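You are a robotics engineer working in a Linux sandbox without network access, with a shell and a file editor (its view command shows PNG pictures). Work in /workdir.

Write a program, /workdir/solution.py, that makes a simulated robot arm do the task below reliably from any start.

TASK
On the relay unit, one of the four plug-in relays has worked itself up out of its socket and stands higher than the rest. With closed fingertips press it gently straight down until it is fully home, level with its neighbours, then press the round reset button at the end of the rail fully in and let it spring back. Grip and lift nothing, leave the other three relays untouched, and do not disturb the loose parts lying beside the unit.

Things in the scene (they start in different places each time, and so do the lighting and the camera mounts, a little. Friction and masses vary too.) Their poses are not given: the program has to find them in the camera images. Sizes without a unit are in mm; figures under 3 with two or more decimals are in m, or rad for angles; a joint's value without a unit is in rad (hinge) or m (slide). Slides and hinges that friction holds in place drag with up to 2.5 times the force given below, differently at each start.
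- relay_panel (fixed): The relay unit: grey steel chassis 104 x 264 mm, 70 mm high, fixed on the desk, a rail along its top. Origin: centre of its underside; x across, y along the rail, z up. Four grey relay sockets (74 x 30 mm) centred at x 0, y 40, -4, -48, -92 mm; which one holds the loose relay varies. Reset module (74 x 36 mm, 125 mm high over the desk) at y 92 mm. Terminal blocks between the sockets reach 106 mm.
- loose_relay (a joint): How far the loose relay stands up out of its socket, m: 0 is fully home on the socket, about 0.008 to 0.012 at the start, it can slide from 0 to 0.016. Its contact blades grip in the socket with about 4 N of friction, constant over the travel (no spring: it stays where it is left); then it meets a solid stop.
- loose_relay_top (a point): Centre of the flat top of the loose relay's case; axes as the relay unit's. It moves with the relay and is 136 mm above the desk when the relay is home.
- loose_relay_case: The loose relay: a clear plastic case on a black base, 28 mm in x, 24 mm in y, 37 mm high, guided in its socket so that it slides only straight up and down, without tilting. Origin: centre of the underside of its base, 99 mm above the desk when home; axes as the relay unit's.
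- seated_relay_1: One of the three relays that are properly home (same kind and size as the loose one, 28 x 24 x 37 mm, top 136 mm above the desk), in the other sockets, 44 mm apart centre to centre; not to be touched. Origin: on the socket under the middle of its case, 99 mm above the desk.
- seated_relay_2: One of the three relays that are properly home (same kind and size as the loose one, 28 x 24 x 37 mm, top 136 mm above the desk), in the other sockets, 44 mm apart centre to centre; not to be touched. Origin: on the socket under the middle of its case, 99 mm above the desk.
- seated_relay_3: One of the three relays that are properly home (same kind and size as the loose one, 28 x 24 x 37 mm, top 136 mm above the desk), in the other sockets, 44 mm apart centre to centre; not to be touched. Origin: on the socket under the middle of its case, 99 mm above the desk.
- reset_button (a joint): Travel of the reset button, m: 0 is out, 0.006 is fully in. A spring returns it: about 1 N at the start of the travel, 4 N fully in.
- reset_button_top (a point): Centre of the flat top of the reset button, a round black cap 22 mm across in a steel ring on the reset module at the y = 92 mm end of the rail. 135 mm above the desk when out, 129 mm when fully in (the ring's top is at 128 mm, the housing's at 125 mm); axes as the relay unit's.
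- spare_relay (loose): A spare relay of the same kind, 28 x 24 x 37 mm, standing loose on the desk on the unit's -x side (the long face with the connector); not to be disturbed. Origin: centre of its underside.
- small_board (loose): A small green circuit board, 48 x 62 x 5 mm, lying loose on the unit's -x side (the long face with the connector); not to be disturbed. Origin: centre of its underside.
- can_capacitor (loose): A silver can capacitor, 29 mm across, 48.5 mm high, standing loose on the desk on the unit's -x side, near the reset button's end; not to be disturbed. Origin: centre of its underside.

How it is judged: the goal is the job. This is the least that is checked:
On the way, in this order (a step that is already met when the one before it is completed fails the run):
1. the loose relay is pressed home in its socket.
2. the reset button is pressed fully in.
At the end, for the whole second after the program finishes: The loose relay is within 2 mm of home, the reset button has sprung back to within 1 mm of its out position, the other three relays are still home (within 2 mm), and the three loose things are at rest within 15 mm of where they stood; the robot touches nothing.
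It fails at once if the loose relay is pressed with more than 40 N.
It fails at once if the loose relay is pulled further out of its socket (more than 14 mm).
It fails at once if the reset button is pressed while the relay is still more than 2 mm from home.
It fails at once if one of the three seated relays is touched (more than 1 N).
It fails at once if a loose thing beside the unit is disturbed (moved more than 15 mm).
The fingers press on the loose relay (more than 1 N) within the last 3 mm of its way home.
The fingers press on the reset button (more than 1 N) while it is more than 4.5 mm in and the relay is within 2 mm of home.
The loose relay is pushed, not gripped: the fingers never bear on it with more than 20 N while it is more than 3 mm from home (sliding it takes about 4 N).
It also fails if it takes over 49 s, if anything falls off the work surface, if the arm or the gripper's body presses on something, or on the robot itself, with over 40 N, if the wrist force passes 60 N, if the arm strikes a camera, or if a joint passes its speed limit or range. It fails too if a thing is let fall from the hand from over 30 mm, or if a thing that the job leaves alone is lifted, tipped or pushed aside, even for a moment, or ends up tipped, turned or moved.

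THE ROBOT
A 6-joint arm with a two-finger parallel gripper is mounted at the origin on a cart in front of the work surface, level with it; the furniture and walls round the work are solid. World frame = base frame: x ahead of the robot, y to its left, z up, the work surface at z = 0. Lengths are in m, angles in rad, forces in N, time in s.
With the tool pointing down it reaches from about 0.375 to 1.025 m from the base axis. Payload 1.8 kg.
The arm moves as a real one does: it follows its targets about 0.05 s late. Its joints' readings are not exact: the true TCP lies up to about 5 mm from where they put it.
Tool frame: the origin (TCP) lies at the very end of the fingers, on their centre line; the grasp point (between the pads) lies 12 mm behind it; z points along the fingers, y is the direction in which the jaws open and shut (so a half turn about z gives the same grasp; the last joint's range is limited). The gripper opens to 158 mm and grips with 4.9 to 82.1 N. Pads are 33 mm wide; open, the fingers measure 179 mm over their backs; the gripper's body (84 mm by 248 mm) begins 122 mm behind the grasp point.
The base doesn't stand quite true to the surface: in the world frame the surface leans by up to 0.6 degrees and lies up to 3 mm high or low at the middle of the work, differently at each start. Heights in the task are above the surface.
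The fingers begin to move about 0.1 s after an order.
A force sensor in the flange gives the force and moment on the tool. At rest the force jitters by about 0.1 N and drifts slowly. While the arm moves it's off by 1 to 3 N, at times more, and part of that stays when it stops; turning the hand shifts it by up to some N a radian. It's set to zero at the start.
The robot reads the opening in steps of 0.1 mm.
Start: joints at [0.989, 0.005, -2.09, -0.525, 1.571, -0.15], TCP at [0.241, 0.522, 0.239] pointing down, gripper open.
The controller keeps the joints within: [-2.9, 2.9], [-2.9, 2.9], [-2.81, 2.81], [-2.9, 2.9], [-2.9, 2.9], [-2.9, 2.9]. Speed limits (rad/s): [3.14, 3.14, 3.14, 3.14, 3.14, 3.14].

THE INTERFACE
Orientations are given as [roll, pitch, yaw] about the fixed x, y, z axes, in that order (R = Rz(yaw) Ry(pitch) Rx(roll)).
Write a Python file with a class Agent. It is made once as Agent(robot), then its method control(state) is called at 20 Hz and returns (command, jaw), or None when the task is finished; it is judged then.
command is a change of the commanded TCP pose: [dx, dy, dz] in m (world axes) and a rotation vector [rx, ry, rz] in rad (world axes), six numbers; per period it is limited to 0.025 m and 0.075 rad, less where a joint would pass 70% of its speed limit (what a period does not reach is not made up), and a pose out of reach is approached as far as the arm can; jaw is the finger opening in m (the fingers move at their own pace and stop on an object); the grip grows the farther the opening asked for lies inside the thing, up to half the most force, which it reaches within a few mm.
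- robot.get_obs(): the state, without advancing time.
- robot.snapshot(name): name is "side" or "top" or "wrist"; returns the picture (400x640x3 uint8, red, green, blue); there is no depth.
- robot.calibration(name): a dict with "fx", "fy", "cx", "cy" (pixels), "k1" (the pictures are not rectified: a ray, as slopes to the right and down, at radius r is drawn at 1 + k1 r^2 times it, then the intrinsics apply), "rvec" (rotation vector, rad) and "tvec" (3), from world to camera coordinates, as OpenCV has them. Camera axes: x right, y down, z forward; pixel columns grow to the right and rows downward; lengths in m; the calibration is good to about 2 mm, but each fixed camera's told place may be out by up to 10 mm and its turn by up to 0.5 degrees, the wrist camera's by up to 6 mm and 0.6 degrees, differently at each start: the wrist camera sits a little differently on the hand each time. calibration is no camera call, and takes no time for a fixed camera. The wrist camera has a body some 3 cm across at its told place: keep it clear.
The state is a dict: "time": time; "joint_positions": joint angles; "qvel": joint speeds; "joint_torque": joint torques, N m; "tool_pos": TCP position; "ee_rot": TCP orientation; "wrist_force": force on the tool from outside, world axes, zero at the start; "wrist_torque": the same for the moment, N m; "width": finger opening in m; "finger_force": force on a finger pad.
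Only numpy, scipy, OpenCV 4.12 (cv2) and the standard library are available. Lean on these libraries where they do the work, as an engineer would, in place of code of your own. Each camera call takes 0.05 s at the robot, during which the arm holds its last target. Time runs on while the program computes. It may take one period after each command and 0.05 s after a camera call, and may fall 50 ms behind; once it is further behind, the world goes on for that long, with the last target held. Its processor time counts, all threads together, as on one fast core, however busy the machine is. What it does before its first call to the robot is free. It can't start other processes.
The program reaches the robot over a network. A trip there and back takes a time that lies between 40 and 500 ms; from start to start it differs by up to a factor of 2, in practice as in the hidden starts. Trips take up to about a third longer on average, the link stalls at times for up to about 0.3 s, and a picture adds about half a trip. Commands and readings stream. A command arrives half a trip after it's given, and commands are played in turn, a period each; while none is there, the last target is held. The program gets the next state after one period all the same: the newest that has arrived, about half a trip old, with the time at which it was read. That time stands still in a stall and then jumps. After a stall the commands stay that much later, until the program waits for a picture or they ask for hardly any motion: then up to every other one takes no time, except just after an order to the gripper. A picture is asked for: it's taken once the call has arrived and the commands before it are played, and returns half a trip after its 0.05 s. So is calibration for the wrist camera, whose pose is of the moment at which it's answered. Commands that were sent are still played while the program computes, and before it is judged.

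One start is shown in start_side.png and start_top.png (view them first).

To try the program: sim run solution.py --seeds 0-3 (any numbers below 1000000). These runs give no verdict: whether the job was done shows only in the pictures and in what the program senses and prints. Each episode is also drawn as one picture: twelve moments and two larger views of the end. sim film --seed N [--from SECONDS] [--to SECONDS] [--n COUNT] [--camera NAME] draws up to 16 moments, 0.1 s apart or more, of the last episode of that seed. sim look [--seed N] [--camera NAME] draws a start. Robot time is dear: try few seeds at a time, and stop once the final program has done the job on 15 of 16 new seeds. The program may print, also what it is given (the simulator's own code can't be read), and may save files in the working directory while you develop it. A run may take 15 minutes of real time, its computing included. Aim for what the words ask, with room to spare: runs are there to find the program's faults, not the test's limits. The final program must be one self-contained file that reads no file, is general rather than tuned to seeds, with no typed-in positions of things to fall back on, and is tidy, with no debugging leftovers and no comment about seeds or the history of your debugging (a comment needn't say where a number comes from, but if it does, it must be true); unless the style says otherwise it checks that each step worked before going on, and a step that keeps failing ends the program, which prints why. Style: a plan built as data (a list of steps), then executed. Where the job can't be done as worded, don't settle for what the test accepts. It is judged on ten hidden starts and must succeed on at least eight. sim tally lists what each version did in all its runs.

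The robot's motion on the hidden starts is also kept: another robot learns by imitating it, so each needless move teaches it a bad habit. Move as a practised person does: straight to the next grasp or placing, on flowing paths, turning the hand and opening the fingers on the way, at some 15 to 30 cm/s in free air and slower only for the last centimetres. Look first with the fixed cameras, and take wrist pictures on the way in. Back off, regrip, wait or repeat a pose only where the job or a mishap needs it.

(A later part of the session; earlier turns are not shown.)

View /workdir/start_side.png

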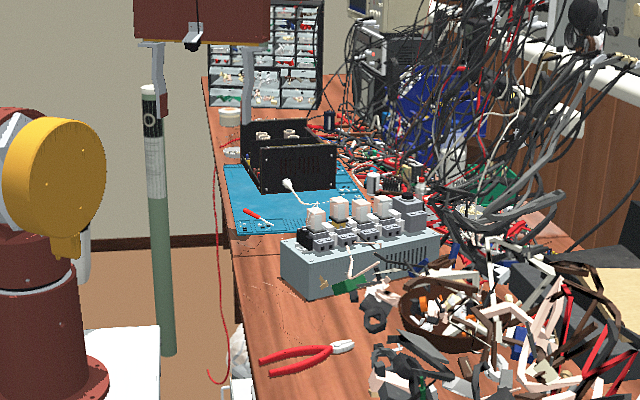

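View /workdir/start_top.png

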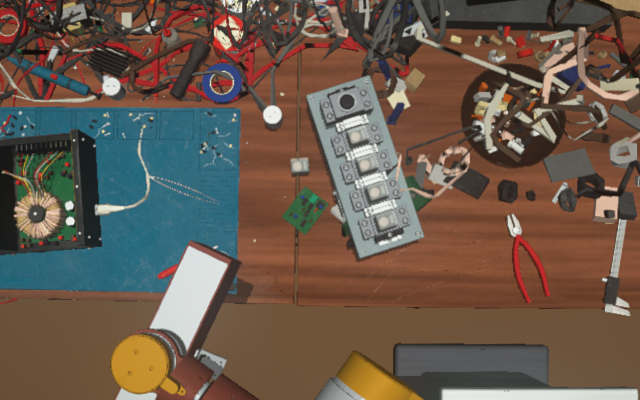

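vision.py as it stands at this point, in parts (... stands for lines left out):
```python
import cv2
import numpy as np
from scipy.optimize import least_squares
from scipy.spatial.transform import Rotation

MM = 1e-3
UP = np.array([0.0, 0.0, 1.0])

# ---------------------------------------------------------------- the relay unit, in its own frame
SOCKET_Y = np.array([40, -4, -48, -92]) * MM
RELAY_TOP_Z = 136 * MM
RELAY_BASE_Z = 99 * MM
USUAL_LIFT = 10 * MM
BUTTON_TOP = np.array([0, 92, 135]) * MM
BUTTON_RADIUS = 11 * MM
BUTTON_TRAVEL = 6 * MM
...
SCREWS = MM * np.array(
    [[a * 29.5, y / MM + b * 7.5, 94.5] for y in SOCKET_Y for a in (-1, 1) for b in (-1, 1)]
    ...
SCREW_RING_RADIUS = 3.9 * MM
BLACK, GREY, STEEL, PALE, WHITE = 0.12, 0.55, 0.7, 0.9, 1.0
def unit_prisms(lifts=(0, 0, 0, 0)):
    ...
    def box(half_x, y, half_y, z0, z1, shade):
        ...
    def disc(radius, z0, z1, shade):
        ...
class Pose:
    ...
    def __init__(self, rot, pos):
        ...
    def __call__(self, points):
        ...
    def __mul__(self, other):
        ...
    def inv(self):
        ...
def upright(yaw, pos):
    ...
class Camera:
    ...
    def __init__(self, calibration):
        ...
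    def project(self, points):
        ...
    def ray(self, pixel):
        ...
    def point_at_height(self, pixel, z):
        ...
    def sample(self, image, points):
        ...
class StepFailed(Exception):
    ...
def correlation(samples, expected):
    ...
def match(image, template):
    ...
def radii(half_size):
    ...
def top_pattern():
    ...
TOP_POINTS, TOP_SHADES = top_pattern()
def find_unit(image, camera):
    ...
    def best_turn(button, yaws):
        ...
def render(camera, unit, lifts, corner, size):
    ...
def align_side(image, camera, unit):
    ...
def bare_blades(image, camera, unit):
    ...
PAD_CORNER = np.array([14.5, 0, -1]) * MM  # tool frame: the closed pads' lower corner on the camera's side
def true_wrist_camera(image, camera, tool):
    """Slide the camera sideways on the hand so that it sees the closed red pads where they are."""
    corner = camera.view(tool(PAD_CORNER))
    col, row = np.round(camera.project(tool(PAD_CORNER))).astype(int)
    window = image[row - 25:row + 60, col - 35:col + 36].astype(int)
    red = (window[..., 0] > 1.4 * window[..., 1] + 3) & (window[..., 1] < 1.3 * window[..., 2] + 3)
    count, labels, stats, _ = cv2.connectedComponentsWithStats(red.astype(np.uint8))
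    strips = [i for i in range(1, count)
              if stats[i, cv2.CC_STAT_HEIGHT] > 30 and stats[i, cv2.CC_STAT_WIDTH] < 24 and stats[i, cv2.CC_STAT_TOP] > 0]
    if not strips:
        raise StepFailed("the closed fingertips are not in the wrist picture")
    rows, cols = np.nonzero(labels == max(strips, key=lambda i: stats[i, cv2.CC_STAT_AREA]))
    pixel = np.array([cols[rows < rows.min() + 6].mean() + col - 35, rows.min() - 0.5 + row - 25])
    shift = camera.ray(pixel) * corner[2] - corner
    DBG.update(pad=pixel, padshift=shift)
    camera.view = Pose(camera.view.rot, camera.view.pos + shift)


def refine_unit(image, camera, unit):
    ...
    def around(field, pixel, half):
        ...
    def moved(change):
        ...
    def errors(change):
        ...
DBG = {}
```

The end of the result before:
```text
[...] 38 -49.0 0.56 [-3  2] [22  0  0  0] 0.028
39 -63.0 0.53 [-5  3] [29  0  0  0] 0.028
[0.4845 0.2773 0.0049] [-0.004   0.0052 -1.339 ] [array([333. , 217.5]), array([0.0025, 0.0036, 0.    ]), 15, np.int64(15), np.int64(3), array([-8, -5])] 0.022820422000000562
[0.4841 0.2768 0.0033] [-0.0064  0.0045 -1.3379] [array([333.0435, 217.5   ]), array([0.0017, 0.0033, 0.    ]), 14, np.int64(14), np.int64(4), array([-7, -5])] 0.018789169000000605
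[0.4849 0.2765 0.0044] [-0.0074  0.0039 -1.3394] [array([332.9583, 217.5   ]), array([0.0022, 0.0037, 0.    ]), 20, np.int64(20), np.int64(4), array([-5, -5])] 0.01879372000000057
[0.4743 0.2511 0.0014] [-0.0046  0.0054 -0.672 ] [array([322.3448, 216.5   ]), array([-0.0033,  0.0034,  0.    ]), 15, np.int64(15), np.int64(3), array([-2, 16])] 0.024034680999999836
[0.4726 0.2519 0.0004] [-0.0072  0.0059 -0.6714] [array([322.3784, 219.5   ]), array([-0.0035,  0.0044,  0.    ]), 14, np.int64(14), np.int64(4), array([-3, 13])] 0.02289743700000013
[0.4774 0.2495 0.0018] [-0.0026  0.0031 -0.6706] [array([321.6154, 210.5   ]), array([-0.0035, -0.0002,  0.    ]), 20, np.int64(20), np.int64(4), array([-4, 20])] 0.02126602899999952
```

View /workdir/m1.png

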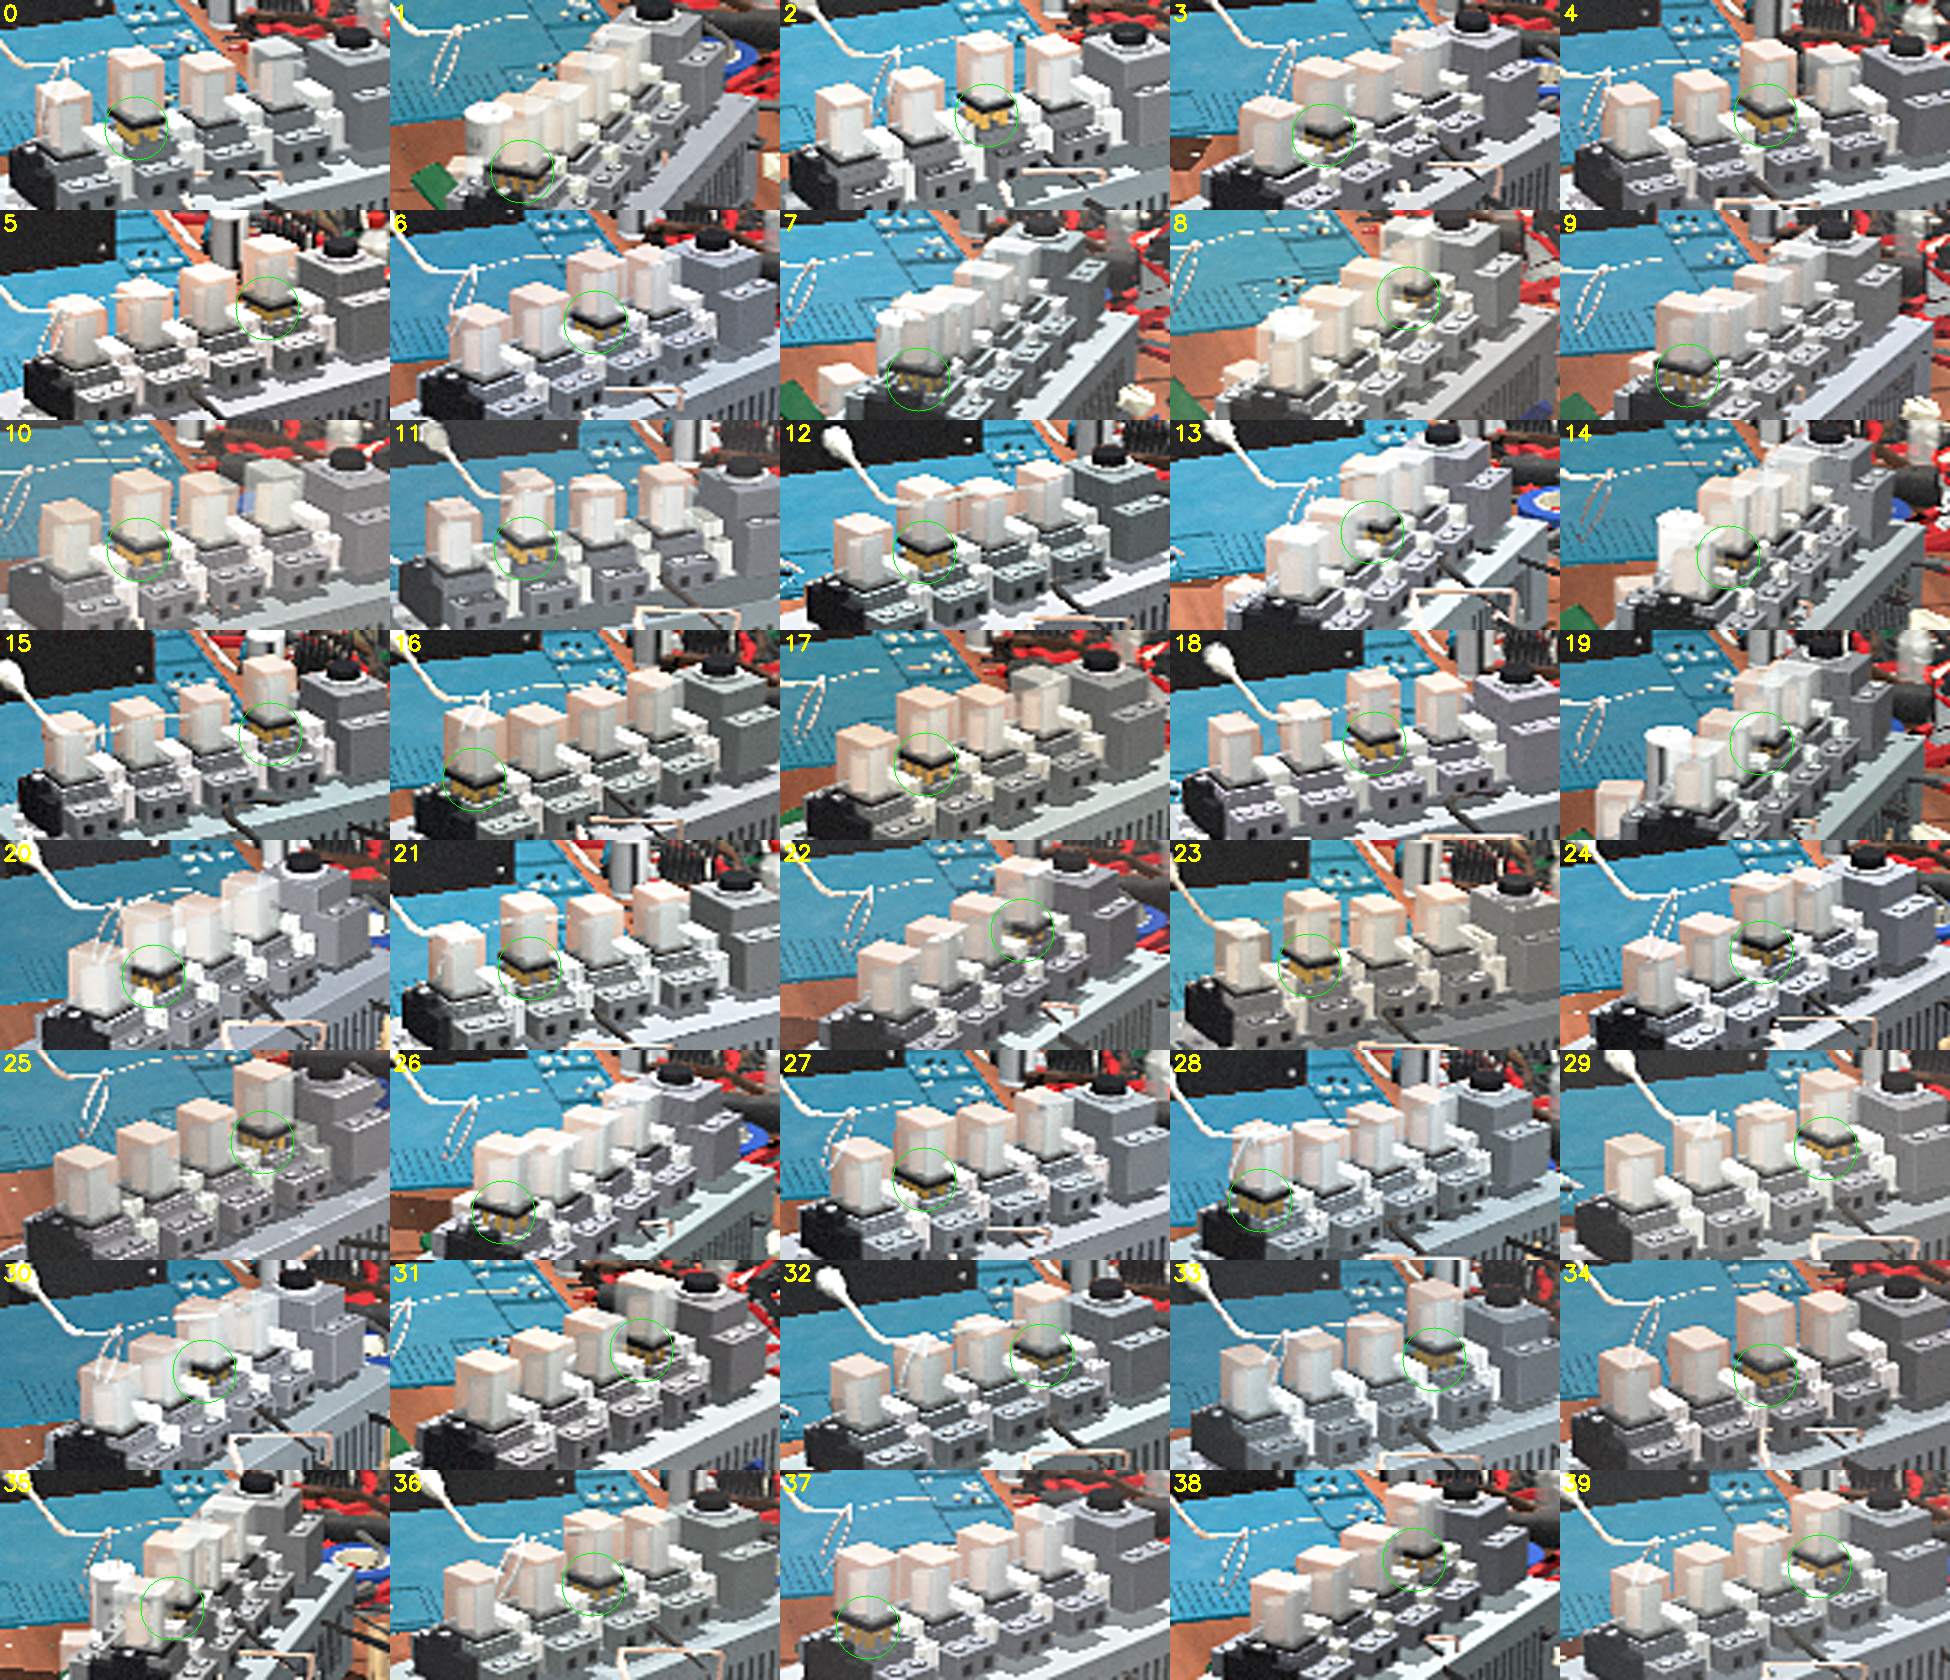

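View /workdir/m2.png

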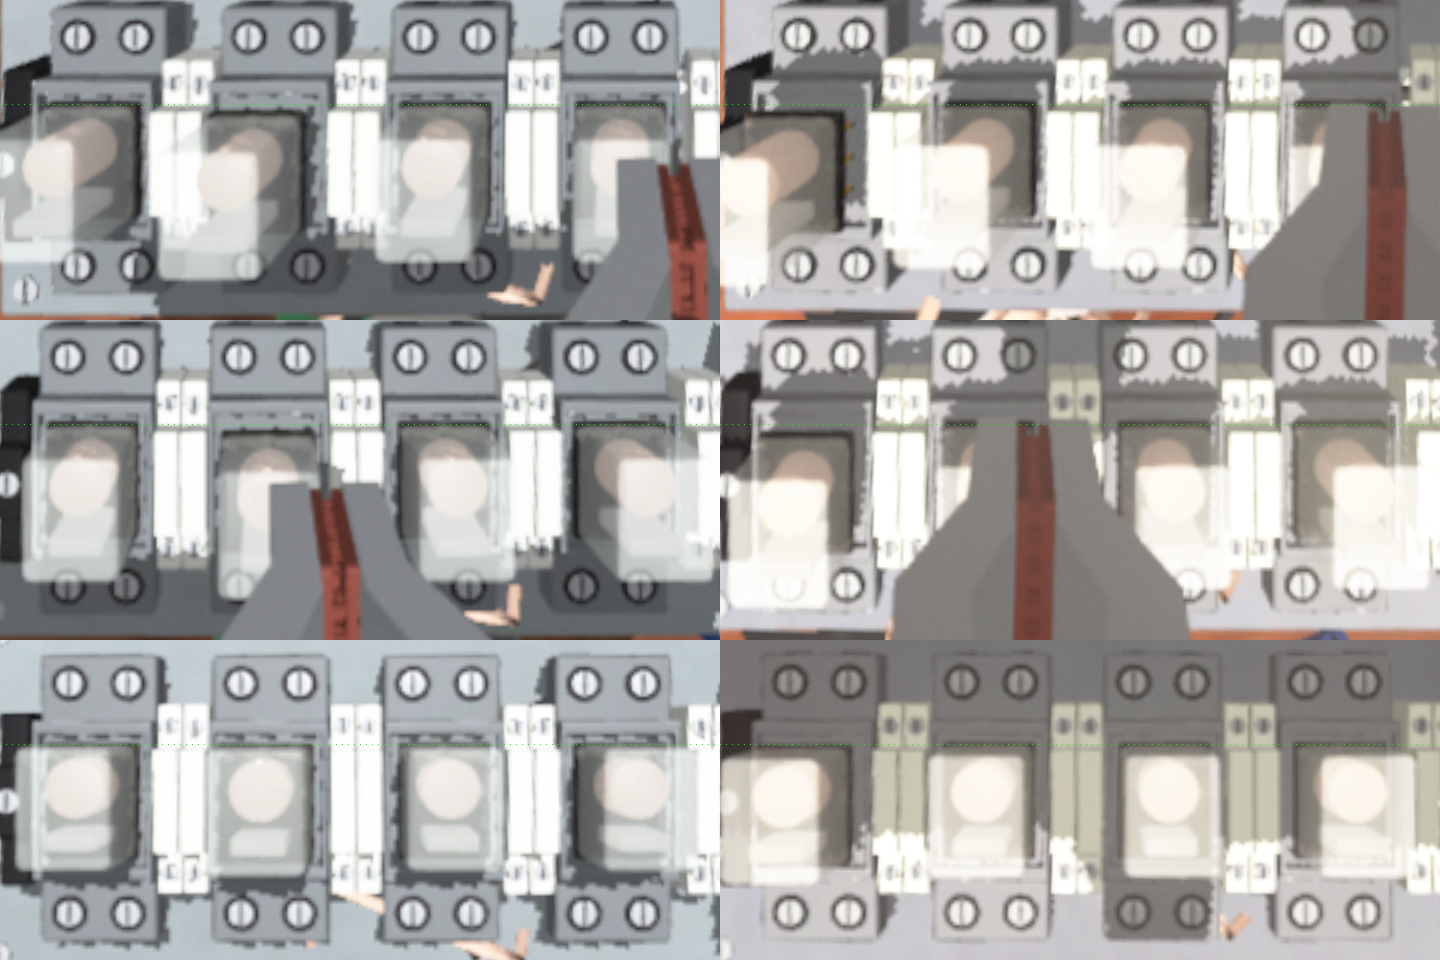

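```bash
cd /workdir; python3 - <<'E'
s=open('vision.py').read().replace('\nDBG = {}\n','')
old=s[s.index("    window = image[row - 25"):s.index("    count, labels")]
s=s.replace(old,'''    r, g, b = cv2.split(image[row - 25:row + 60, col - 35:col + 36].astype(np.float32) + 1)
    redness = (r - g - np.abs(g - b)) / (r + g)
    red = redness > 0.5 * np.quantile(redness, 0.95)
''')
s=s.replace("from scipy.optimize","from scipy.interpolate import BPoly, CubicHermiteSpline\nfrom scipy.optimize")
s+='''

# ---------------------------------------------------------------- the job
PERIOD = 0.05
START_TCP = np.array([0.241, 0.522, 0.239])  # the arm's target at the start, as specified
CLOSED = 0.0
DBG = {}

class Agent:
    def __init__(self, robot):
        self.robot = robot
        self.state = robot.get_obs()
        self.target = Pose(Rotation.from_euler("xyz", [np.pi, 0, self.state["ee_rot"][2]]), START_TCP)
        self.commands = self.run(); self.log=[]; self.d={}

    def control(self, state):
        self.state = state
        command = next(self.commands, None)
        self.log.append((state,self.target.pos.copy()))
        if command is None:
            import pickle,time;pickle.dump((self.log,self.d),open('/workdir/data/r_%d.pkl'%(time.time()*1000),'wb'))
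        return None if command is None else (command, CLOSED)

    def tool(self):
        self.state = self.robot.get_obs()
        return Pose(Rotation.from_euler("xyz", self.state["ee_rot"]), self.state["tool_pos"])

    def step_to(self, pos, rot):
        command = np.r_[pos - self.target.pos, (rot * self.target.rot.inv()).as_rotvec()]
        self.target = Pose(rot, pos)
        return command

    def sweep(self, points, rot, speed, end_speed=0.0):
        curve = BPoly(np.array([self.target.pos, *points])[:, None], [0, 1])
        length = np.linalg.norm(np.diff(curve(np.linspace(0, 1, 30)), axis=0), axis=1).sum()
        start, turn = self.target.rot, (rot * self.target.rot.inv()).as_rotvec()
        duration = max(length / speed, np.linalg.norm(turn) / 0.85, np.sqrt(6 * length / 0.8))
        count = int(np.ceil(duration / PERIOD))
        end_rate = end_speed * count * PERIOD / np.linalg.norm(curve(1, 1))
        for s in CubicHermiteSpline([0, 1], [0, 1], [0, end_rate])(np.arange(1, count + 1) / count):
            yield self.step_to(curve(s), Rotation.from_rotvec(s * turn) * start)

    def press(self, force):
        for i in range(200):
            if self.state["wrist_force"][2] - self.tare > force: break
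            yield self.step_to(self.target.pos - UP * 0.006 * PERIOD, self.target.rot)
        for i in range(12): yield np.zeros(6)

    def run(self):
        r = self.robot
        wrist = Camera(r.calibration("wrist")); mount = wrist.view * self.tool()
        unit = find_unit(r.snapshot("top"), Camera(r.calibration("top")))
        side, image = Camera(r.calibration("side")), r.snapshot("side")
        align_side(image, side, unit); b = bare_blades(image, side, unit); y = SOCKET_Y[b.argmax()]
        self.d.update(side0=image, sidecal=r.calibration("side"), centre=side.centre, u0=(unit.rot.as_rotvec(),unit.pos))
        hand = lambda: Rotation.from_euler("xyz", [np.pi, 0, unit.rot.as_euler("xyz")[2] + np.pi])
        yield from self.sweep([unit(np.array([-.015, y, .195]))], hand(), .2)
        image = r.snapshot("wrist"); tool = self.tool(); wrist.view = mount * tool.inv(); self.d['wrist']=image
        self.tare = self.state["wrist_force"][2]
        true_wrist_camera(image, wrist, tool); unit = refine_unit(image, wrist, unit)
        print(b, DBG, unit.pos, tool.pos - self.target.pos, self.state['qvel'])
        p = unit(np.array([0, y, .158])); self.d.update(relay=unit(np.array([0,y,.136])), button=unit(BUTTON_TOP))
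        yield from self.sweep([p + .015 * UP, p], hand(), .2, .006)
        yield from self.press(16)
        self.d['wrist1']=r.snapshot("wrist")
        p = unit(BUTTON_TOP) + .01 * UP
        yield from self.sweep([self.target.pos + .045 * UP, p + .035 * UP, p], hand(), .2, .006)
        yield from self.press(10)
        self.d['wrist2']=r.snapshot("wrist")
        yield from self.sweep([self.target.pos + .05 * UP], hand(), .2)
        self.d['side1']=r.snapshot("side");self.d['wrist3']=r.snapshot("wrist")
'''
open('exp.py','w').write(s)
E
sim run exp.py --seeds 2-3
cat > t5.py <<'E'
import pickle,glob,numpy as np,cv2,sys
np.set_printoptions(precision=1,suppress=True,linewidth=200)
ims=[]
for f in sorted(glob.glob('data/r_*'))[-2:]:
    log,d=pickle.load(open(f,'rb'));print(f,d['relay']*1e3,d['button']*1e3)
    for i,(st,p) in enumerate(log):
        if i>34 and i%2==0:print(i,'%.2f'%st['time'],p*1e3,st['tool_pos']*1e3,st['wrist_force'],'%.1f'%st['finger_force'])
    ims.append(np.hstack([d[k][100:330,200:520] for k in('wrist','wrist1','wrist2','wrist3','side0','side1')]))
cv2.imwrite('m1.png',np.vstack(ims)[...,::-1])
E
python3 t5.py
```

View /workdir/m1.png

```text
seed 2: ran (14.58 s, 0.07 s of it while the program computed)
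  peaks (forces smoothed over 0.04 s; joint_speed as a share of its limit): {'wrist_N': 35.41, 'joint_speed': 0.38}
  printed:
    [ 0 64  0  0] {'top': np.float64(0.7231117798353763), 'second': np.float64(0.2204201699408267), 'disc': array([0.87409866, 0.84011614, 0.6867874 ], dtype=float32), 'rank': 0, 'side': 0.5590063333511353, 'shift': array([-3, -3]), 'pad': array([333.17307692, 218.5       ]), 'padshift': array([0.00256122, 0.00410071, 0.        ]), 'n': 13, 'good': np.int64(13), 'wshift': array([-7, -5]), 'fit': array([ 0.0099424 ,  0.01067841,  0.00726107, -0.00374204, -0.00518129,
           -0.00217925]), 'mod': np.int64(3)} [ 0.46333027  0.28139269 -0.00217925] [-0.00127936  0.00094453  0.00137259] [ 0.00625797  0.01675065 -0.00269258 -0.0084322   0.00524324 -0.00578259]
seed 3: ran (16.92 s, 0.1 s of it while the program computed)
  peaks (forces smoothed over 0.04 s; joint_speed as a share of its limit): {'wrist_N': 46.07, 'joint_speed': 0.51}
  printed:
    [ 0  0 25  0] {'top': np.float64(0.7773660876595384), 'second': np.float64(0.29588129672878366), 'disc': array([0.8671874 , 0.73144597, 0.6835402 ], dtype=float32), 'rank': 0, 'side': 0.5554620623588562, 'shift': array([1, 3]), 'pad': array([330.43137255, 212.5       ]), 'padshift': array([0.00110377, 0.00093386, 0.        ]), 'n': 12, 'good': np.int64(12), 'wshift': array([ 12, -10]), 'fit': array([ 0.01082239, -0.0011585 , -0.01206392, -0.00786727,  0.00899629,
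            0.00178713]), 'mod': np.int64(3)} [0.4512496  0.27336805 0.00178713] [-0.00208164  0.0007604   0.00095199] [-0.0003931   0.01364208  0.00120036 -0.02091868  0.00264012 -0.00469441]
seed 2 drawn, picture: /workdir/pics/film_8_2.png
seed 3 drawn, picture: /workdir/pics/film_8_3.png
2 run
data/r_1799215500786.pkl [412.9 242.1 137.3] [521.2 330.8 137.8]
36 2.89 [407.8 242.1 183.4] [400.9 242.8 194.5] [-1.9 -0.5 -0.8] 0.0
38 2.98 [410.7 242.  173.8] [401.7 242.7 194.2] [-2.2 -0.6 -1.2] 0.0
40 3.08 [412.3 242.  165.4] [406.5 243.3 191.3] [-2.4 -0.   0. ] 0.0
42 3.19 [412.7 242.  160.2] [409.6 242.7 180.2] [-2.1 -0.6 -1.7] 0.0
44 3.29 [412.7 242.  159. ] [411.2 242.2 169.5] [-1.6 -0.4 -1.6] 0.0
46 3.38 [412.7 242.  158.4] [412.2 242.3 163. ] [-2.4 -0.1 -1.3] 0.0
48 3.48 [412.7 242.  157.8] [412.  241.9 158.2] [-1.1 -0.2 -1.5] 0.0
50 3.59 [412.7 242.  157.2] [412.5 242.1 158.1] [-1.7 -0.3 -0.7] 0.0
52 3.67 [412.7 242.  156.6] [413.1 242.4 158.6] [-2.5 -0.8 -1.5] 0.0
54 3.78 [412.7 242.  156. ] [412.8 242.3 157.7] [-2.  -0.5 -0.8] 0.0
56 3.88 [412.7 242.  155.4] [412.5 242.2 156.8] [-2.1  0.1 -1.1] 0.0
58 3.99 [412.7 242.  154.8] [412.5 242.2 156. ] [-1.6  0.2 -1.2] 0.0
60 4.07 [412.7 242.  154.2] [412.5 242.2 155.5] [-1.9 -0.1 -0.7] 0.0
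62 4.19 [412.7 242.  153.6] [412.4 242.2 154.7] [-1.8  0.2 -0.7] 0.0
64 4.29 [412.7 242.  153. ] [412.4 242.2 154.1] [-1.8 -0.1 -0.5] 0.0
66 4.38 [412.7 242.  152.4] [412.4 242.2 153.6] [-2.3 -0.6 -0.3] 0.0
68 4.48 [412.7 242.  151.8] [412.4 242.2 153. ] [-2.4 -0.3 -0. ] 0.0
70 4.58 [412.7 242.  151.2] [412.4 242.2 152.4] [-2.5 -0.2 -0.4] 0.0
72 4.67 [412.7 242.  150.6] [412.4 242.1 151.8] [-2.6  0.  -0.4] 0.0
74 4.79 [412.7 242.  150. ] [412.4 242.2 151.1] [-2.3  0.2 -0.4] 0.0
76 4.89 [412.7 242.  149.4] [412.4 242.1 150.5] [-2.2  0.6 -0.4] 0.0
78 4.98 [412.7 242.  148.8] [412.4 242.2 150. ] [-2.8  0.2 -1.2] 0.0
80 5.09 [412.7 242.  148.2] [412.4 242.2 149.3] [-1.5 -0.3 -0.7] 0.0
82 5.18 [412.7 242.  147.6] [412.4 242.2 148.8] [-1.6  0.  -1.4] 0.0
84 5.29 [412.7 242.  147. ] [412.4 242.2 148.1] [-1.5  0.4 -1.3] 0.0
86 5.39 [412.7 242.  146.4] [412.4 242.1 147.5] [-1.7 -0.1 -0.9] 0.0
88 5.48 [412.7 242.  145.8] [412.4 242.2 147. ] [-1.5 -0.5 -0.6] 0.0
90 5.59 [412.7 242.  145.2] [412.4 242.1 146.3] [-1.1  0.  -0.9] 0.0
92 5.68 [412.7 242.  144.6] [412.4 242.1 145.8] [-1.3 -0.3 -0.8] 0.0
94 5.79 [412.7 242.  144. ] [412.4 242.2 145.1] [-0.9 -0.2 -0.6] 0.0
96 5.88 [412.7 242.  143.4] [412.4 242.1 144.6] [-1.2  0.1 -1.2] 0.0
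98 5.98 [412.7 242.  142.8] [412.4 242.1 144. ] [-1.3  0.  -0.7] 0.0
100 6.07 [412.7 242.  142.2] [412.6 242.2 143.8] [-5.1 -1.1  4.6] 2.7
102 6.19 [412.7 242.  141.6] [412.5 242.2 143.1] [-4.7 -1.   5.1] 2.7
104 6.29 [412.7 242.  141. ] [412.6 242.2 142.5] [-4.7 -1.4  5.2] 2.7
106 6.39 [412.7 242.  140.4] [412.6 242.2 141.9] [-4.9 -1.2  4.8] 2.7
108 6.49 [412.7 242.  139.8] [412.6 242.2 141.3] [-5.  -1.5  5.1] 2.7
110 6.59 [412.7 242.  139.2] [412.6 242.2 140.7] [-4.9 -1.   5.6] 2.7
112 6.68 [412.7 242.  138.6] [412.6 242.3 140.1] [-5.5 -1.   5.6] 2.7
114 6.79 [412.7 242.  138. ] [412.6 242.3 139.5] [-5.3 -1.1  5.2] 2.7
116 6.89 [412.7 242.  137.4] [412.6 242.3 138.9] [-5.4 -1.4  4.7] 2.7
118 6.97 [412.7 242.  136.8] [412.6 242.2 138.4] [-5.7 -1.4  4.7] 2.7
120 7.08 [412.7 242.  136.2] [412.6 242.2 137.7] [-5.5 -2.   5.1] 2.7
122 7.19 [412.7 242.  135.6] [412.6 242.3 137.1] [-5.4 -1.9  4.7] 2.7
124 7.28 [412.7 242.  135. ] [412.6 242.2 136.5] [-5.1 -2.3  4.8] 2.7
126 7.32 [412.7 242.  134.4] [412.6 242.3 136.3] [-5.5 -1.8  4.3] 2.7
128 7.49 [412.7 242.  133.8] [412.6 242.3 135.3] [-5.5 -2.2  4.2] 2.7
130 7.59 [412.7 242.  133.2] [412.7 242.3 134.8] [-5.3 -2.3  4.6] 2.7
132 7.69 [412.7 242.  132.6] [412.8 242.3 134.5] [-8.4 -3.1  9.8] 5.4
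134 7.79 [412.7 242.  132.3] [412.9 242.4 134.4] [-13.9  -5.1  17.8] 9.4
136 7.89 [412.7 242.  132.3] [413.1 242.5 134.4] [-19.3  -7.2  26. ] 13.4
138 7.98 [412.7 242.  132.3] [413.2 242.5 134.3] [-24.1  -9.   33.3] 17.1
140 8.07 [412.7 242.  132.3] [413.2 242.6 134.3] [-26.3 -10.1  37.1] 18.8
142 8.18 [412.7 242.  132.3] [413.2 242.6 134.3] [-26.3 -10.3  37.1] 18.8
144 8.28 [412.7 242.  132.3] [413.2 242.6 134.3] [-26.2  -9.9  37.1] 18.8
146 8.38 [412.7 242.  133. ] [413.2 242.6 134.3] [-26.5 -10.2  37.2] 18.8
148 8.82 [413.3 242.5 138.2] [413.2 242.6 134.3] [-26.6 -10.   37. ] 18.8
150 8.93 [416.9 245.5 146.6] [413.3 242.6 134.3] [-26.4 -10.2  37. ] 18.8
152 9.03 [425.8 252.8 156. ] [413.1 242.5 134.3] [-22.3  -8.2  30.7] 15.8
154 9.11 [440.8 265.  164.1] [411.8 241.8 134.8] [-1.3 -0.2 -2.5] 0.0
156 9.22 [460.4 281.  169.2] [414.9 244.  142.2] [-3.4 -1.2 -1.5] 0.0
158 9.31 [481.1 298.  170.5] [426.  251.5 153.7] [-3.6 -2.8 -0.6] 0.0
160 9.40 [499.3 312.9 168. ] [441.8 263.6 163.4] [-2.4 -1.4  0.3] 0.0
162 9.52 [512.1 323.4 162.6] [465.1 282.4 168.8] [-2.4 -0.9  0.2] 0.0
164 9.61 [518.8 328.9 156.1] [484.6 297.9 169.3] [-1.4 -0.7 -0. ] 0.0
166 9.72 [521.  330.7 150.4] [504.4 314.1 164.6] [-0.2  0.1 -0.4] 0.0
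168 9.82 [521.2 330.8 147.8] [512.6 321.6 157. ] [-0.7  0.5 -0.9] 0.0
170 9.92 [521.2 330.8 147.2] [517.3 325.9 149.5] [-1.5  0.  -1.3] 0.0
172 10.02 [521.2 330.8 146.6] [519.3 328.3 145.7] [-1.5  0.5 -1.2] 0.0
174 10.12 [521.2 330.8 146. ] [520.2 329.5 145.5] [-1.7 -0.1 -1. ] 0.0
176 10.21 [521.2 330.8 145.4] [520.6 330.5 146.2] [-1.7 -0.4 -0.6] 0.0
178 10.32 [521.2 330.8 144.8] [520.5 330.8 146. ] [-2.2 -0.9 -1.5] 0.0
180 10.43 [521.2 330.8 144.2] [520.8 331.1 145.7] [-2.8 -0.7 -1.4] 0.0
182 10.53 [521.2 330.8 143.6] [520.9 331.2 145.1] [-2.7 -0.2 -1. ] 0.0
184 10.62 [521.2 330.8 143. ] [521.3 331.4 144.7] [-2.2 -0.3 -1.3] 0.0
186 10.72 [521.2 330.8 142.4] [521.5 331.5 144.2] [-1.8 -0.5 -1.6] 0.0
188 10.81 [521.2 330.8 141.8] [521.8 331.6 143.9] [-2.  -0.5 -1. ] 0.0
190 10.91 [521.2 330.8 141.2] [522.  331.8 143.6] [-2.  -0.3 -0.5] 0.0
192 11.03 [521.2 330.8 140.6] [522.4 331.9 143.2] [-1.8 -0.3 -0.9] 0.0
194 11.08 [521.2 330.8 140. ] [522.5 331.9 142.9] [-1.3  0.  -0.9] 0.0
196 11.22 [521.2 330.8 139.4] [521.5 331.5 141.2] [-2.  -0.8 -0.8] 0.0
198 11.32 [521.2 330.8 138.8] [521.1 331.3 140.5] [-2.1 -0.7 -1.9] 0.0
200 11.43 [521.2 330.8 138.2] [521.2 331.3 140. ] [-2.1 -0.3 -1.4] 0.0
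202 11.53 [521.2 330.8 137.6] [520.9 331.2 139.1] [-2.1 -0.1 -1.5] 0.0
204 11.61 [521.2 330.8 137. ] [520.8 331.2 138.6] [-2.   0.  -1.2] 0.0
206 11.71 [521.2 330.8 136.4] [520.8 331.2 138. ] [-2.3  0.2 -0.9] 0.0
208 11.82 [521.2 330.8 135.8] [520.8 331.2 137.3] [-2.3 -0.5 -1.5] 0.0
210 11.92 [521.2 330.8 135.2] [520.8 331.2 136.7] [-1.6  0.  -1.3] 0.0
212 12.03 [521.2 330.8 134.6] [520.8 331.2 136. ] [-1.9 -0.2 -1.1] 0.0
214 12.12 [521.2 330.8 134. ] [520.9 331.1 135.5] [-1.5 -0.1 -0.9] 0.0
216 12.21 [521.2 330.8 133.4] [520.8 331.1 134.9] [-2.   0.2 -0.8] 0.0
218 12.32 [521.2 330.8 132.8] [520.9 331.1 134.4] [-2.2 -0.8 -0. ] 0.6
220 12.43 [521.2 330.8 132.2] [520.9 331.1 133.8] [-2.8 -1.3  0.8] 0.7
222 12.52 [521.2 330.8 131.6] [520.9 331.1 133.2] [-3.1 -0.7  0.6] 0.8
224 12.61 [521.2 330.8 131. ] [520.9 331.1 132.7] [-2.9 -0.4  0.5] 1.0
226 12.72 [521.2 330.8 130.4] [520.9 331.1 132. ] [-3.5 -0.9  1.2] 1.1
228 12.82 [521.2 330.8 129.8] [520.9 331.1 131.4] [-3.8 -0.9  2. ] 1.3
230 12.91 [521.2 330.8 129.2] [520.9 331.1 130.9] [-3.6 -0.7  1.8] 1.4
232 12.99 [521.2 330.8 128.6] [520.9 331.1 130.4] [-3.8 -0.8  1.7] 1.5
234 13.12 [521.2 330.8 128. ] [521.  331.1 129.6] [-4.3 -1.4  2.6] 1.7
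236 13.22 [521.2 330.8 127.4] [520.9 331.1 129. ] [-4.  -1.3  3. ] 1.9
238 13.32 [521.2 330.8 126.8] [521.  331.1 128.7] [-6.5 -2.5  6.1] 3.4
240 13.43 [521.2 330.8 126.8] [521.  331.2 128.6] [-10.1  -4.1  11.2] 6.1
242 13.53 [521.2 330.8 126.8] [521.1 331.2 128.5] [-12.8  -5.5  15.5] 8.4
244 13.61 [521.2 330.8 126.8] [521.1 331.2 128.4] [-15.4  -6.7  18.8] 10.2
246 13.72 [521.2 330.8 126.8] [521.1 331.2 128.3] [-16.3  -7.2  20.5] 10.9
248 13.82 [521.2 330.8 126.8] [521.1 331.2 128.3] [-16.5  -7.4  20.9] 11.0
250 13.91 [521.2 330.8 126.8] [521.1 331.2 128.3] [-16.4  -7.1  20.8] 11.0
252 14.34 [521.2 330.8 130. ] [521.1 331.2 128.3] [-16.3  -6.9  20.7] 11.0
254 14.44 [521.2 330.8 138.1] [521.1 331.2 128.3] [-16.4  -7.   20.7] 11.0
256 14.54 [521.2 330.8 148.9] [521.1 331.2 128.3] [-16.5  -7.1  20.6] 11.0
258 14.64 [521.2 330.8 160.3] [520.9 331.1 129. ] [-1.2  0.5  0.8] 1.9
260 14.73 [521.2 330.8 170. ] [519.4 330.3 134.4] [-1.   0.1 -0.1] 0.5
262 14.84 [521.2 330.8 175.9] [517.5 329.4 145.5] [-2.6 -1.1 -2.6] 0.0
264 14.94 [521.2 330.8 176.8] [519.8 330.7 160.2] [-1.9  0.3 -0.5] 0.0
data/r_1799215502639.pkl [458.6 278.5 133.8] [550.7 305.6 133.7]
36 2.67 [460.1 286.3 183.4] [460.3 293.4 195.4] [-0.2  0.9 -0.2] 0.0
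38 2.78 [459.2 282.  173.7] [461.8 293.3 195.2] [-0.2  1.5 -0.6] 0.0
40 2.89 [458.7 279.3 164.8] [464.4 290.2 190.9] [0.4 1.9 1.7] 0.0
42 2.99 [458.5 278.3 158.5] [460.  283.7 176.9] [ 0.5  0.1 -0.4] 0.0
44 3.09 [458.5 278.2 155.8] [458.3 279.8 166.1] [ 0.3  0.8 -0.4] 0.0
46 3.18 [458.5 278.2 155.2] [458.2 278.4 159.4] [0.6 0.4 0.3] 0.0
48 3.28 [458.5 278.2 154.6] [457.9 278.1 155. ] [ 0.7  0.7 -0.6] 0.0
50 3.39 [458.5 278.2 154. ] [458.5 278.4 154.8] [1.1 0.6 0.4] 0.0
52 3.48 [458.5 278.2 153.4] [459.1 278.7 155.2] [0.6 0.8 0.4] 0.0
54 3.59 [458.5 278.2 152.8] [458.5 278.5 154.1] [1.  0.4 0.8] 0.0
56 3.68 [458.5 278.2 152.2] [458.3 278.3 153.3] [0.4 0.3 0.6] 0.0
58 3.78 [458.5 278.2 151.6] [458.3 278.3 152.7] [0.  1.1 0.8] 0.0
60 3.88 [458.5 278.2 151. ] [458.3 278.3 152. ] [0.1 1.1 1. ] 0.0
62 3.98 [458.5 278.2 150.4] [458.3 278.3 151.4] [0.4 1.1 0.7] 0.0
64 4.08 [458.5 278.2 149.8] [458.2 278.3 150.7] [0.8 0.6 0.7] 0.0
66 4.18 [458.5 278.2 149.2] [458.2 278.3 150.1] [0.1 0.7 1.2] 0.0
68 4.28 [458.5 278.2 148.6] [458.2 278.3 149.5] [0.9 1.  1.1] 0.0
70 4.37 [458.5 278.2 148. ] [458.2 278.3 149. ] [1.1 0.8 0.9] 0.0
72 4.47 [458.5 278.2 147.4] [458.2 278.3 148.4] [1.3 1.6 1.2] 0.0
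74 4.58 [458.5 278.2 146.8] [458.4 278.4 148.3] [-2.8  0.2  7.5] 3.0
76 4.67 [458.5 278.2 146.2] [458.4 278.5 148. ] [-4.1 -0.9  8.9] 3.9
78 4.77 [458.5 278.2 145.6] [458.4 278.5 147.4] [-4.  -0.9  8.4] 3.9
80 4.88 [458.5 278.2 145. ] [458.4 278.5 146.8] [-3.8 -1.5  8.5] 3.9
82 4.98 [458.5 278.2 144.4] [458.4 278.5 146.1] [-4.2 -1.4  7.9] 3.9
84 5.08 [458.5 278.2 143.8] [458.4 278.5 145.5] [-4.2 -1.2  7.8] 3.9
86 5.18 [458.5 278.2 143.2] [458.4 278.5 144.9] [-4.4 -1.4  8. ] 3.9
88 5.28 [458.5 278.2 142.6] [458.4 278.5 144.3] [-4.9 -1.4  8.6] 3.9
90 5.39 [458.5 278.2 142. ] [458.5 278.5 143.7] [-5.4 -1.2  8.4] 3.9
92 5.49 [458.5 278.2 141.4] [458.4 278.5 143.1] [-5.3 -1.   8.6] 3.9
94 5.59 [458.5 278.2 140.8] [458.4 278.5 142.5] [-5.5 -0.9  8.2] 3.9
96 5.68 [458.5 278.2 140.2] [458.4 278.5 141.9] [-5.  -1.5  8.4] 3.9
98 5.78 [458.5 278.2 139.6] [458.4 278.5 141.3] [-5.  -1.2  9.1] 3.9
100 5.87 [458.5 278.2 139. ] [458.5 278.5 140.8] [-5.1 -1.8  8.8] 3.9
102 5.98 [458.5 278.2 138.4] [458.5 278.5 140.1] [-5.2 -1.2  8.6] 3.9
104 6.08 [458.5 278.2 137.8] [458.5 278.5 139.5] [-5.1 -0.9  8.2] 3.9
106 6.18 [458.5 278.2 137.2] [458.5 278.5 138.9] [-4.9 -0.7  8.2] 3.9
108 6.28 [458.5 278.2 136.6] [458.5 278.5 138.3] [-4.5 -1.5  7.9] 3.9
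110 6.38 [458.5 278.2 136. ] [458.5 278.6 137.7] [-4.5 -1.7  7.9] 3.9
112 6.47 [458.5 278.2 135.4] [458.5 278.6 137.1] [-5.1 -1.4  7.8] 3.9
114 6.58 [458.5 278.2 134.8] [458.5 278.6 136.6] [-6.7 -2.5 11. ] 5.7
116 6.68 [458.5 278.2 134.5] [458.6 278.7 136.6] [-11.5  -4.1  17.4] 8.7
118 6.78 [458.5 278.2 134.5] [458.7 278.8 136.5] [-15.1  -6.2  23.5] 11.8
120 6.89 [458.5 278.2 134.5] [458.8 278.8 136.5] [-18.3  -7.3  29.2] 14.4
122 6.97 [458.5 278.2 134.5] [458.9 278.8 136.5] [-18.6  -7.4  29.1] 14.3
124 7.08 [458.5 278.2 134.5] [458.8 278.8 136.5] [-18.7  -7.1  29.1] 14.3
126 7.18 [458.5 278.2 134.5] [458.8 278.8 136.5] [-18.8  -7.3  29.2] 14.3
128 7.28 [458.5 278.2 135.4] [458.8 278.8 136.5] [-18.8  -7.3  28.9] 14.3
130 7.66 [459.4 278.5 142. ] [458.8 278.8 136.5] [-18.5  -7.1  29.1] 14.3
132 7.76 [464.3 279.9 152. ] [458.8 278.8 136.5] [-18.7  -7.4  29. ] 14.3
134 7.85 [475.8 283.4 161.6] [458.4 278.5 136.6] [-3.2 -0.3  7.5] 4.0
136 7.96 [493.4 288.6 167.8] [456.9 278.  140.6] [-2.7  0.3 -1.6] 0.0
138 8.06 [513.8 294.7 169. ] [467.3 281.8 152.8] [-0.5  1.4  0.8] 0.0
140 8.17 [531.9 300.  165.3] [485.9 288.5 165.3] [-0.1  0.5  1.2] 0.0
142 8.26 [544.  303.7 158.1] [504.4 293.6 168.7] [1.2 1.5 0.4] 0.0
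144 8.36 [549.5 305.3 150.3] [522.5 299.5 166.3] [0.2 2.1 0.7] 0.0
146 8.44 [550.7 305.6 144.7] [534.9 302.3 160.6] [2.8 0.8 0.8] 0.0
148 8.55 [550.7 305.6 143.4] [542.8 304.5 149.6] [ 0.8  1.1 -1.2] 0.0
150 8.66 [550.7 305.6 142.8] [546.6 305.4 142.4] [ 0.8  1.2 -0.7] 0.0
152 8.76 [550.7 305.6 142.2] [548.3 305.8 140.9] [ 0.3  0.6 -1.3] 0.0
154 8.86 [550.7 305.6 141.6] [549.6 306.3 142.1] [0.6 1.3 1. ] 0.0
156 8.96 [550.7 305.6 141. ] [549.4 305.8 141.7] [ 0.2  0.9 -0.9] 0.0
158 9.05 [550.7 305.6 140.4] [550.4 306.2 142.2] [0.4 0.8 0.4] 0.0
160 9.16 [550.7 305.6 139.8] [550.2 305.9 141. ] [ 0.   0.1 -0.6] 0.0
162 9.26 [550.7 305.6 139.2] [550.7 306.1 140.7] [ 0.3  0.6 -0.4] 0.0
164 9.36 [550.7 305.6 138.6] [550.9 306.1 140.2] [0.2 0.7 0.2] 0.0
166 9.46 [550.7 305.6 138. ] [551.2 306.2 139.8] [-0.1  0.6  0.7] 0.0
168 9.56 [550.7 305.6 137.4] [551.5 306.2 139.4] [-0.5  0.1  0.4] 0.0
170 9.62 [550.7 305.6 136.8] [551.6 306.3 139.2] [-0.5  0.7  0.4] 0.0
172 9.76 [550.7 305.6 136.2] [552.  306.4 138.7] [-0.2  0.8  0.6] 0.0
174 9.86 [550.7 305.6 135.6] [551.5 306.2 138.2] [0.2 1.  0. ] 0.0
176 9.96 [550.7 305.6 135. ] [551.1 306.  137.2] [ 0.1  0.5 -0.4] 0.0
178 10.05 [550.7 305.6 134.4] [550.6 305.9 136.2] [0.2 1.  0.4] 0.0
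180 10.17 [550.7 305.6 133.8] [550.6 305.9 135.6] [-0.3  0.6  0.9] 0.5
182 10.26 [550.7 305.6 133.2] [550.6 305.9 135. ] [-0.6  0.2  1. ] 0.7
184 10.37 [550.7 305.6 132.6] [550.6 305.9 134.4] [-0.5  0.4  1.5] 0.8
186 10.47 [550.7 305.6 132. ] [550.6 305.9 133.8] [-0.8  0.3  1.7] 1.0
188 10.56 [550.7 305.6 131.4] [550.6 305.9 133.2] [-0.8  0.3  2.3] 1.1
190 10.66 [550.7 305.6 130.8] [550.6 305.9 132.6] [-0.3  0.8  2.4] 1.3
192 10.76 [550.7 305.6 130.2] [550.6 305.9 132. ] [-0.5  0.6  2.7] 1.4
194 10.86 [550.7 305.6 129.6] [550.6 305.9 131.4] [-1.   0.3  3.4] 1.6
196 10.95 [550.7 305.6 129. ] [550.6 306.  130.9] [-0.5 -0.1  3.2] 1.7
198 11.06 [550.7 305.6 128.4] [550.6 306.  130.2] [-0.7 -0.1  3.6] 1.8
200 11.16 [550.7 305.6 127.8] [550.6 306.  129.8] [-2.8 -0.4  7.3] 3.5
202 11.26 [550.7 305.6 127.8] [550.7 306.  129.7] [-5.7 -1.8 11.3] 5.3
204 11.37 [550.7 305.6 127.8] [550.7 306.  129.5] [-9.1 -3.5 16.2] 7.8
206 11.46 [550.7 305.6 127.8] [550.7 306.  129.4] [-12.3  -4.6  20.1] 9.7
208 11.55 [550.7 305.6 127.8] [550.7 306.1 129.4] [-12.9  -5.   21.2] 10.3
210 11.66 [550.7 305.6 127.8] [550.7 306.  129.4] [-13.1  -5.1  21.4] 10.3
212 11.75 [550.7 305.6 127.8] [550.7 306.  129.4] [-12.9  -5.2  21.2] 10.3
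214 12.12 [550.7 305.6 131. ] [550.7 306.  129.4] [-12.8  -5.1  21.2] 10.3
216 12.21 [550.7 305.6 139.1] [550.7 306.  129.4] [-12.8  -5.2  21.1] 10.3
218 12.32 [550.7 305.6 149.9] [550.7 306.  129.4] [-12.4  -5.   20.5] 10.1
220 12.41 [550.7 305.6 161.3] [550.2 305.8 130.7] [3.5 2.6 2. ] 1.7
222 12.50 [550.7 305.6 171.1] [547.6 304.9 136.9] [ 1.4  0.3 -1.1] 0.0
224 12.62 [550.7 305.6 177. ] [547.4 304.5 151.3] [-0.3 -0.1 -0.1] 0.0
226 12.72 [550.7 305.6 177.8] [550.2 305.8 166.3] [1.3 1.  0.8] 0.0
```

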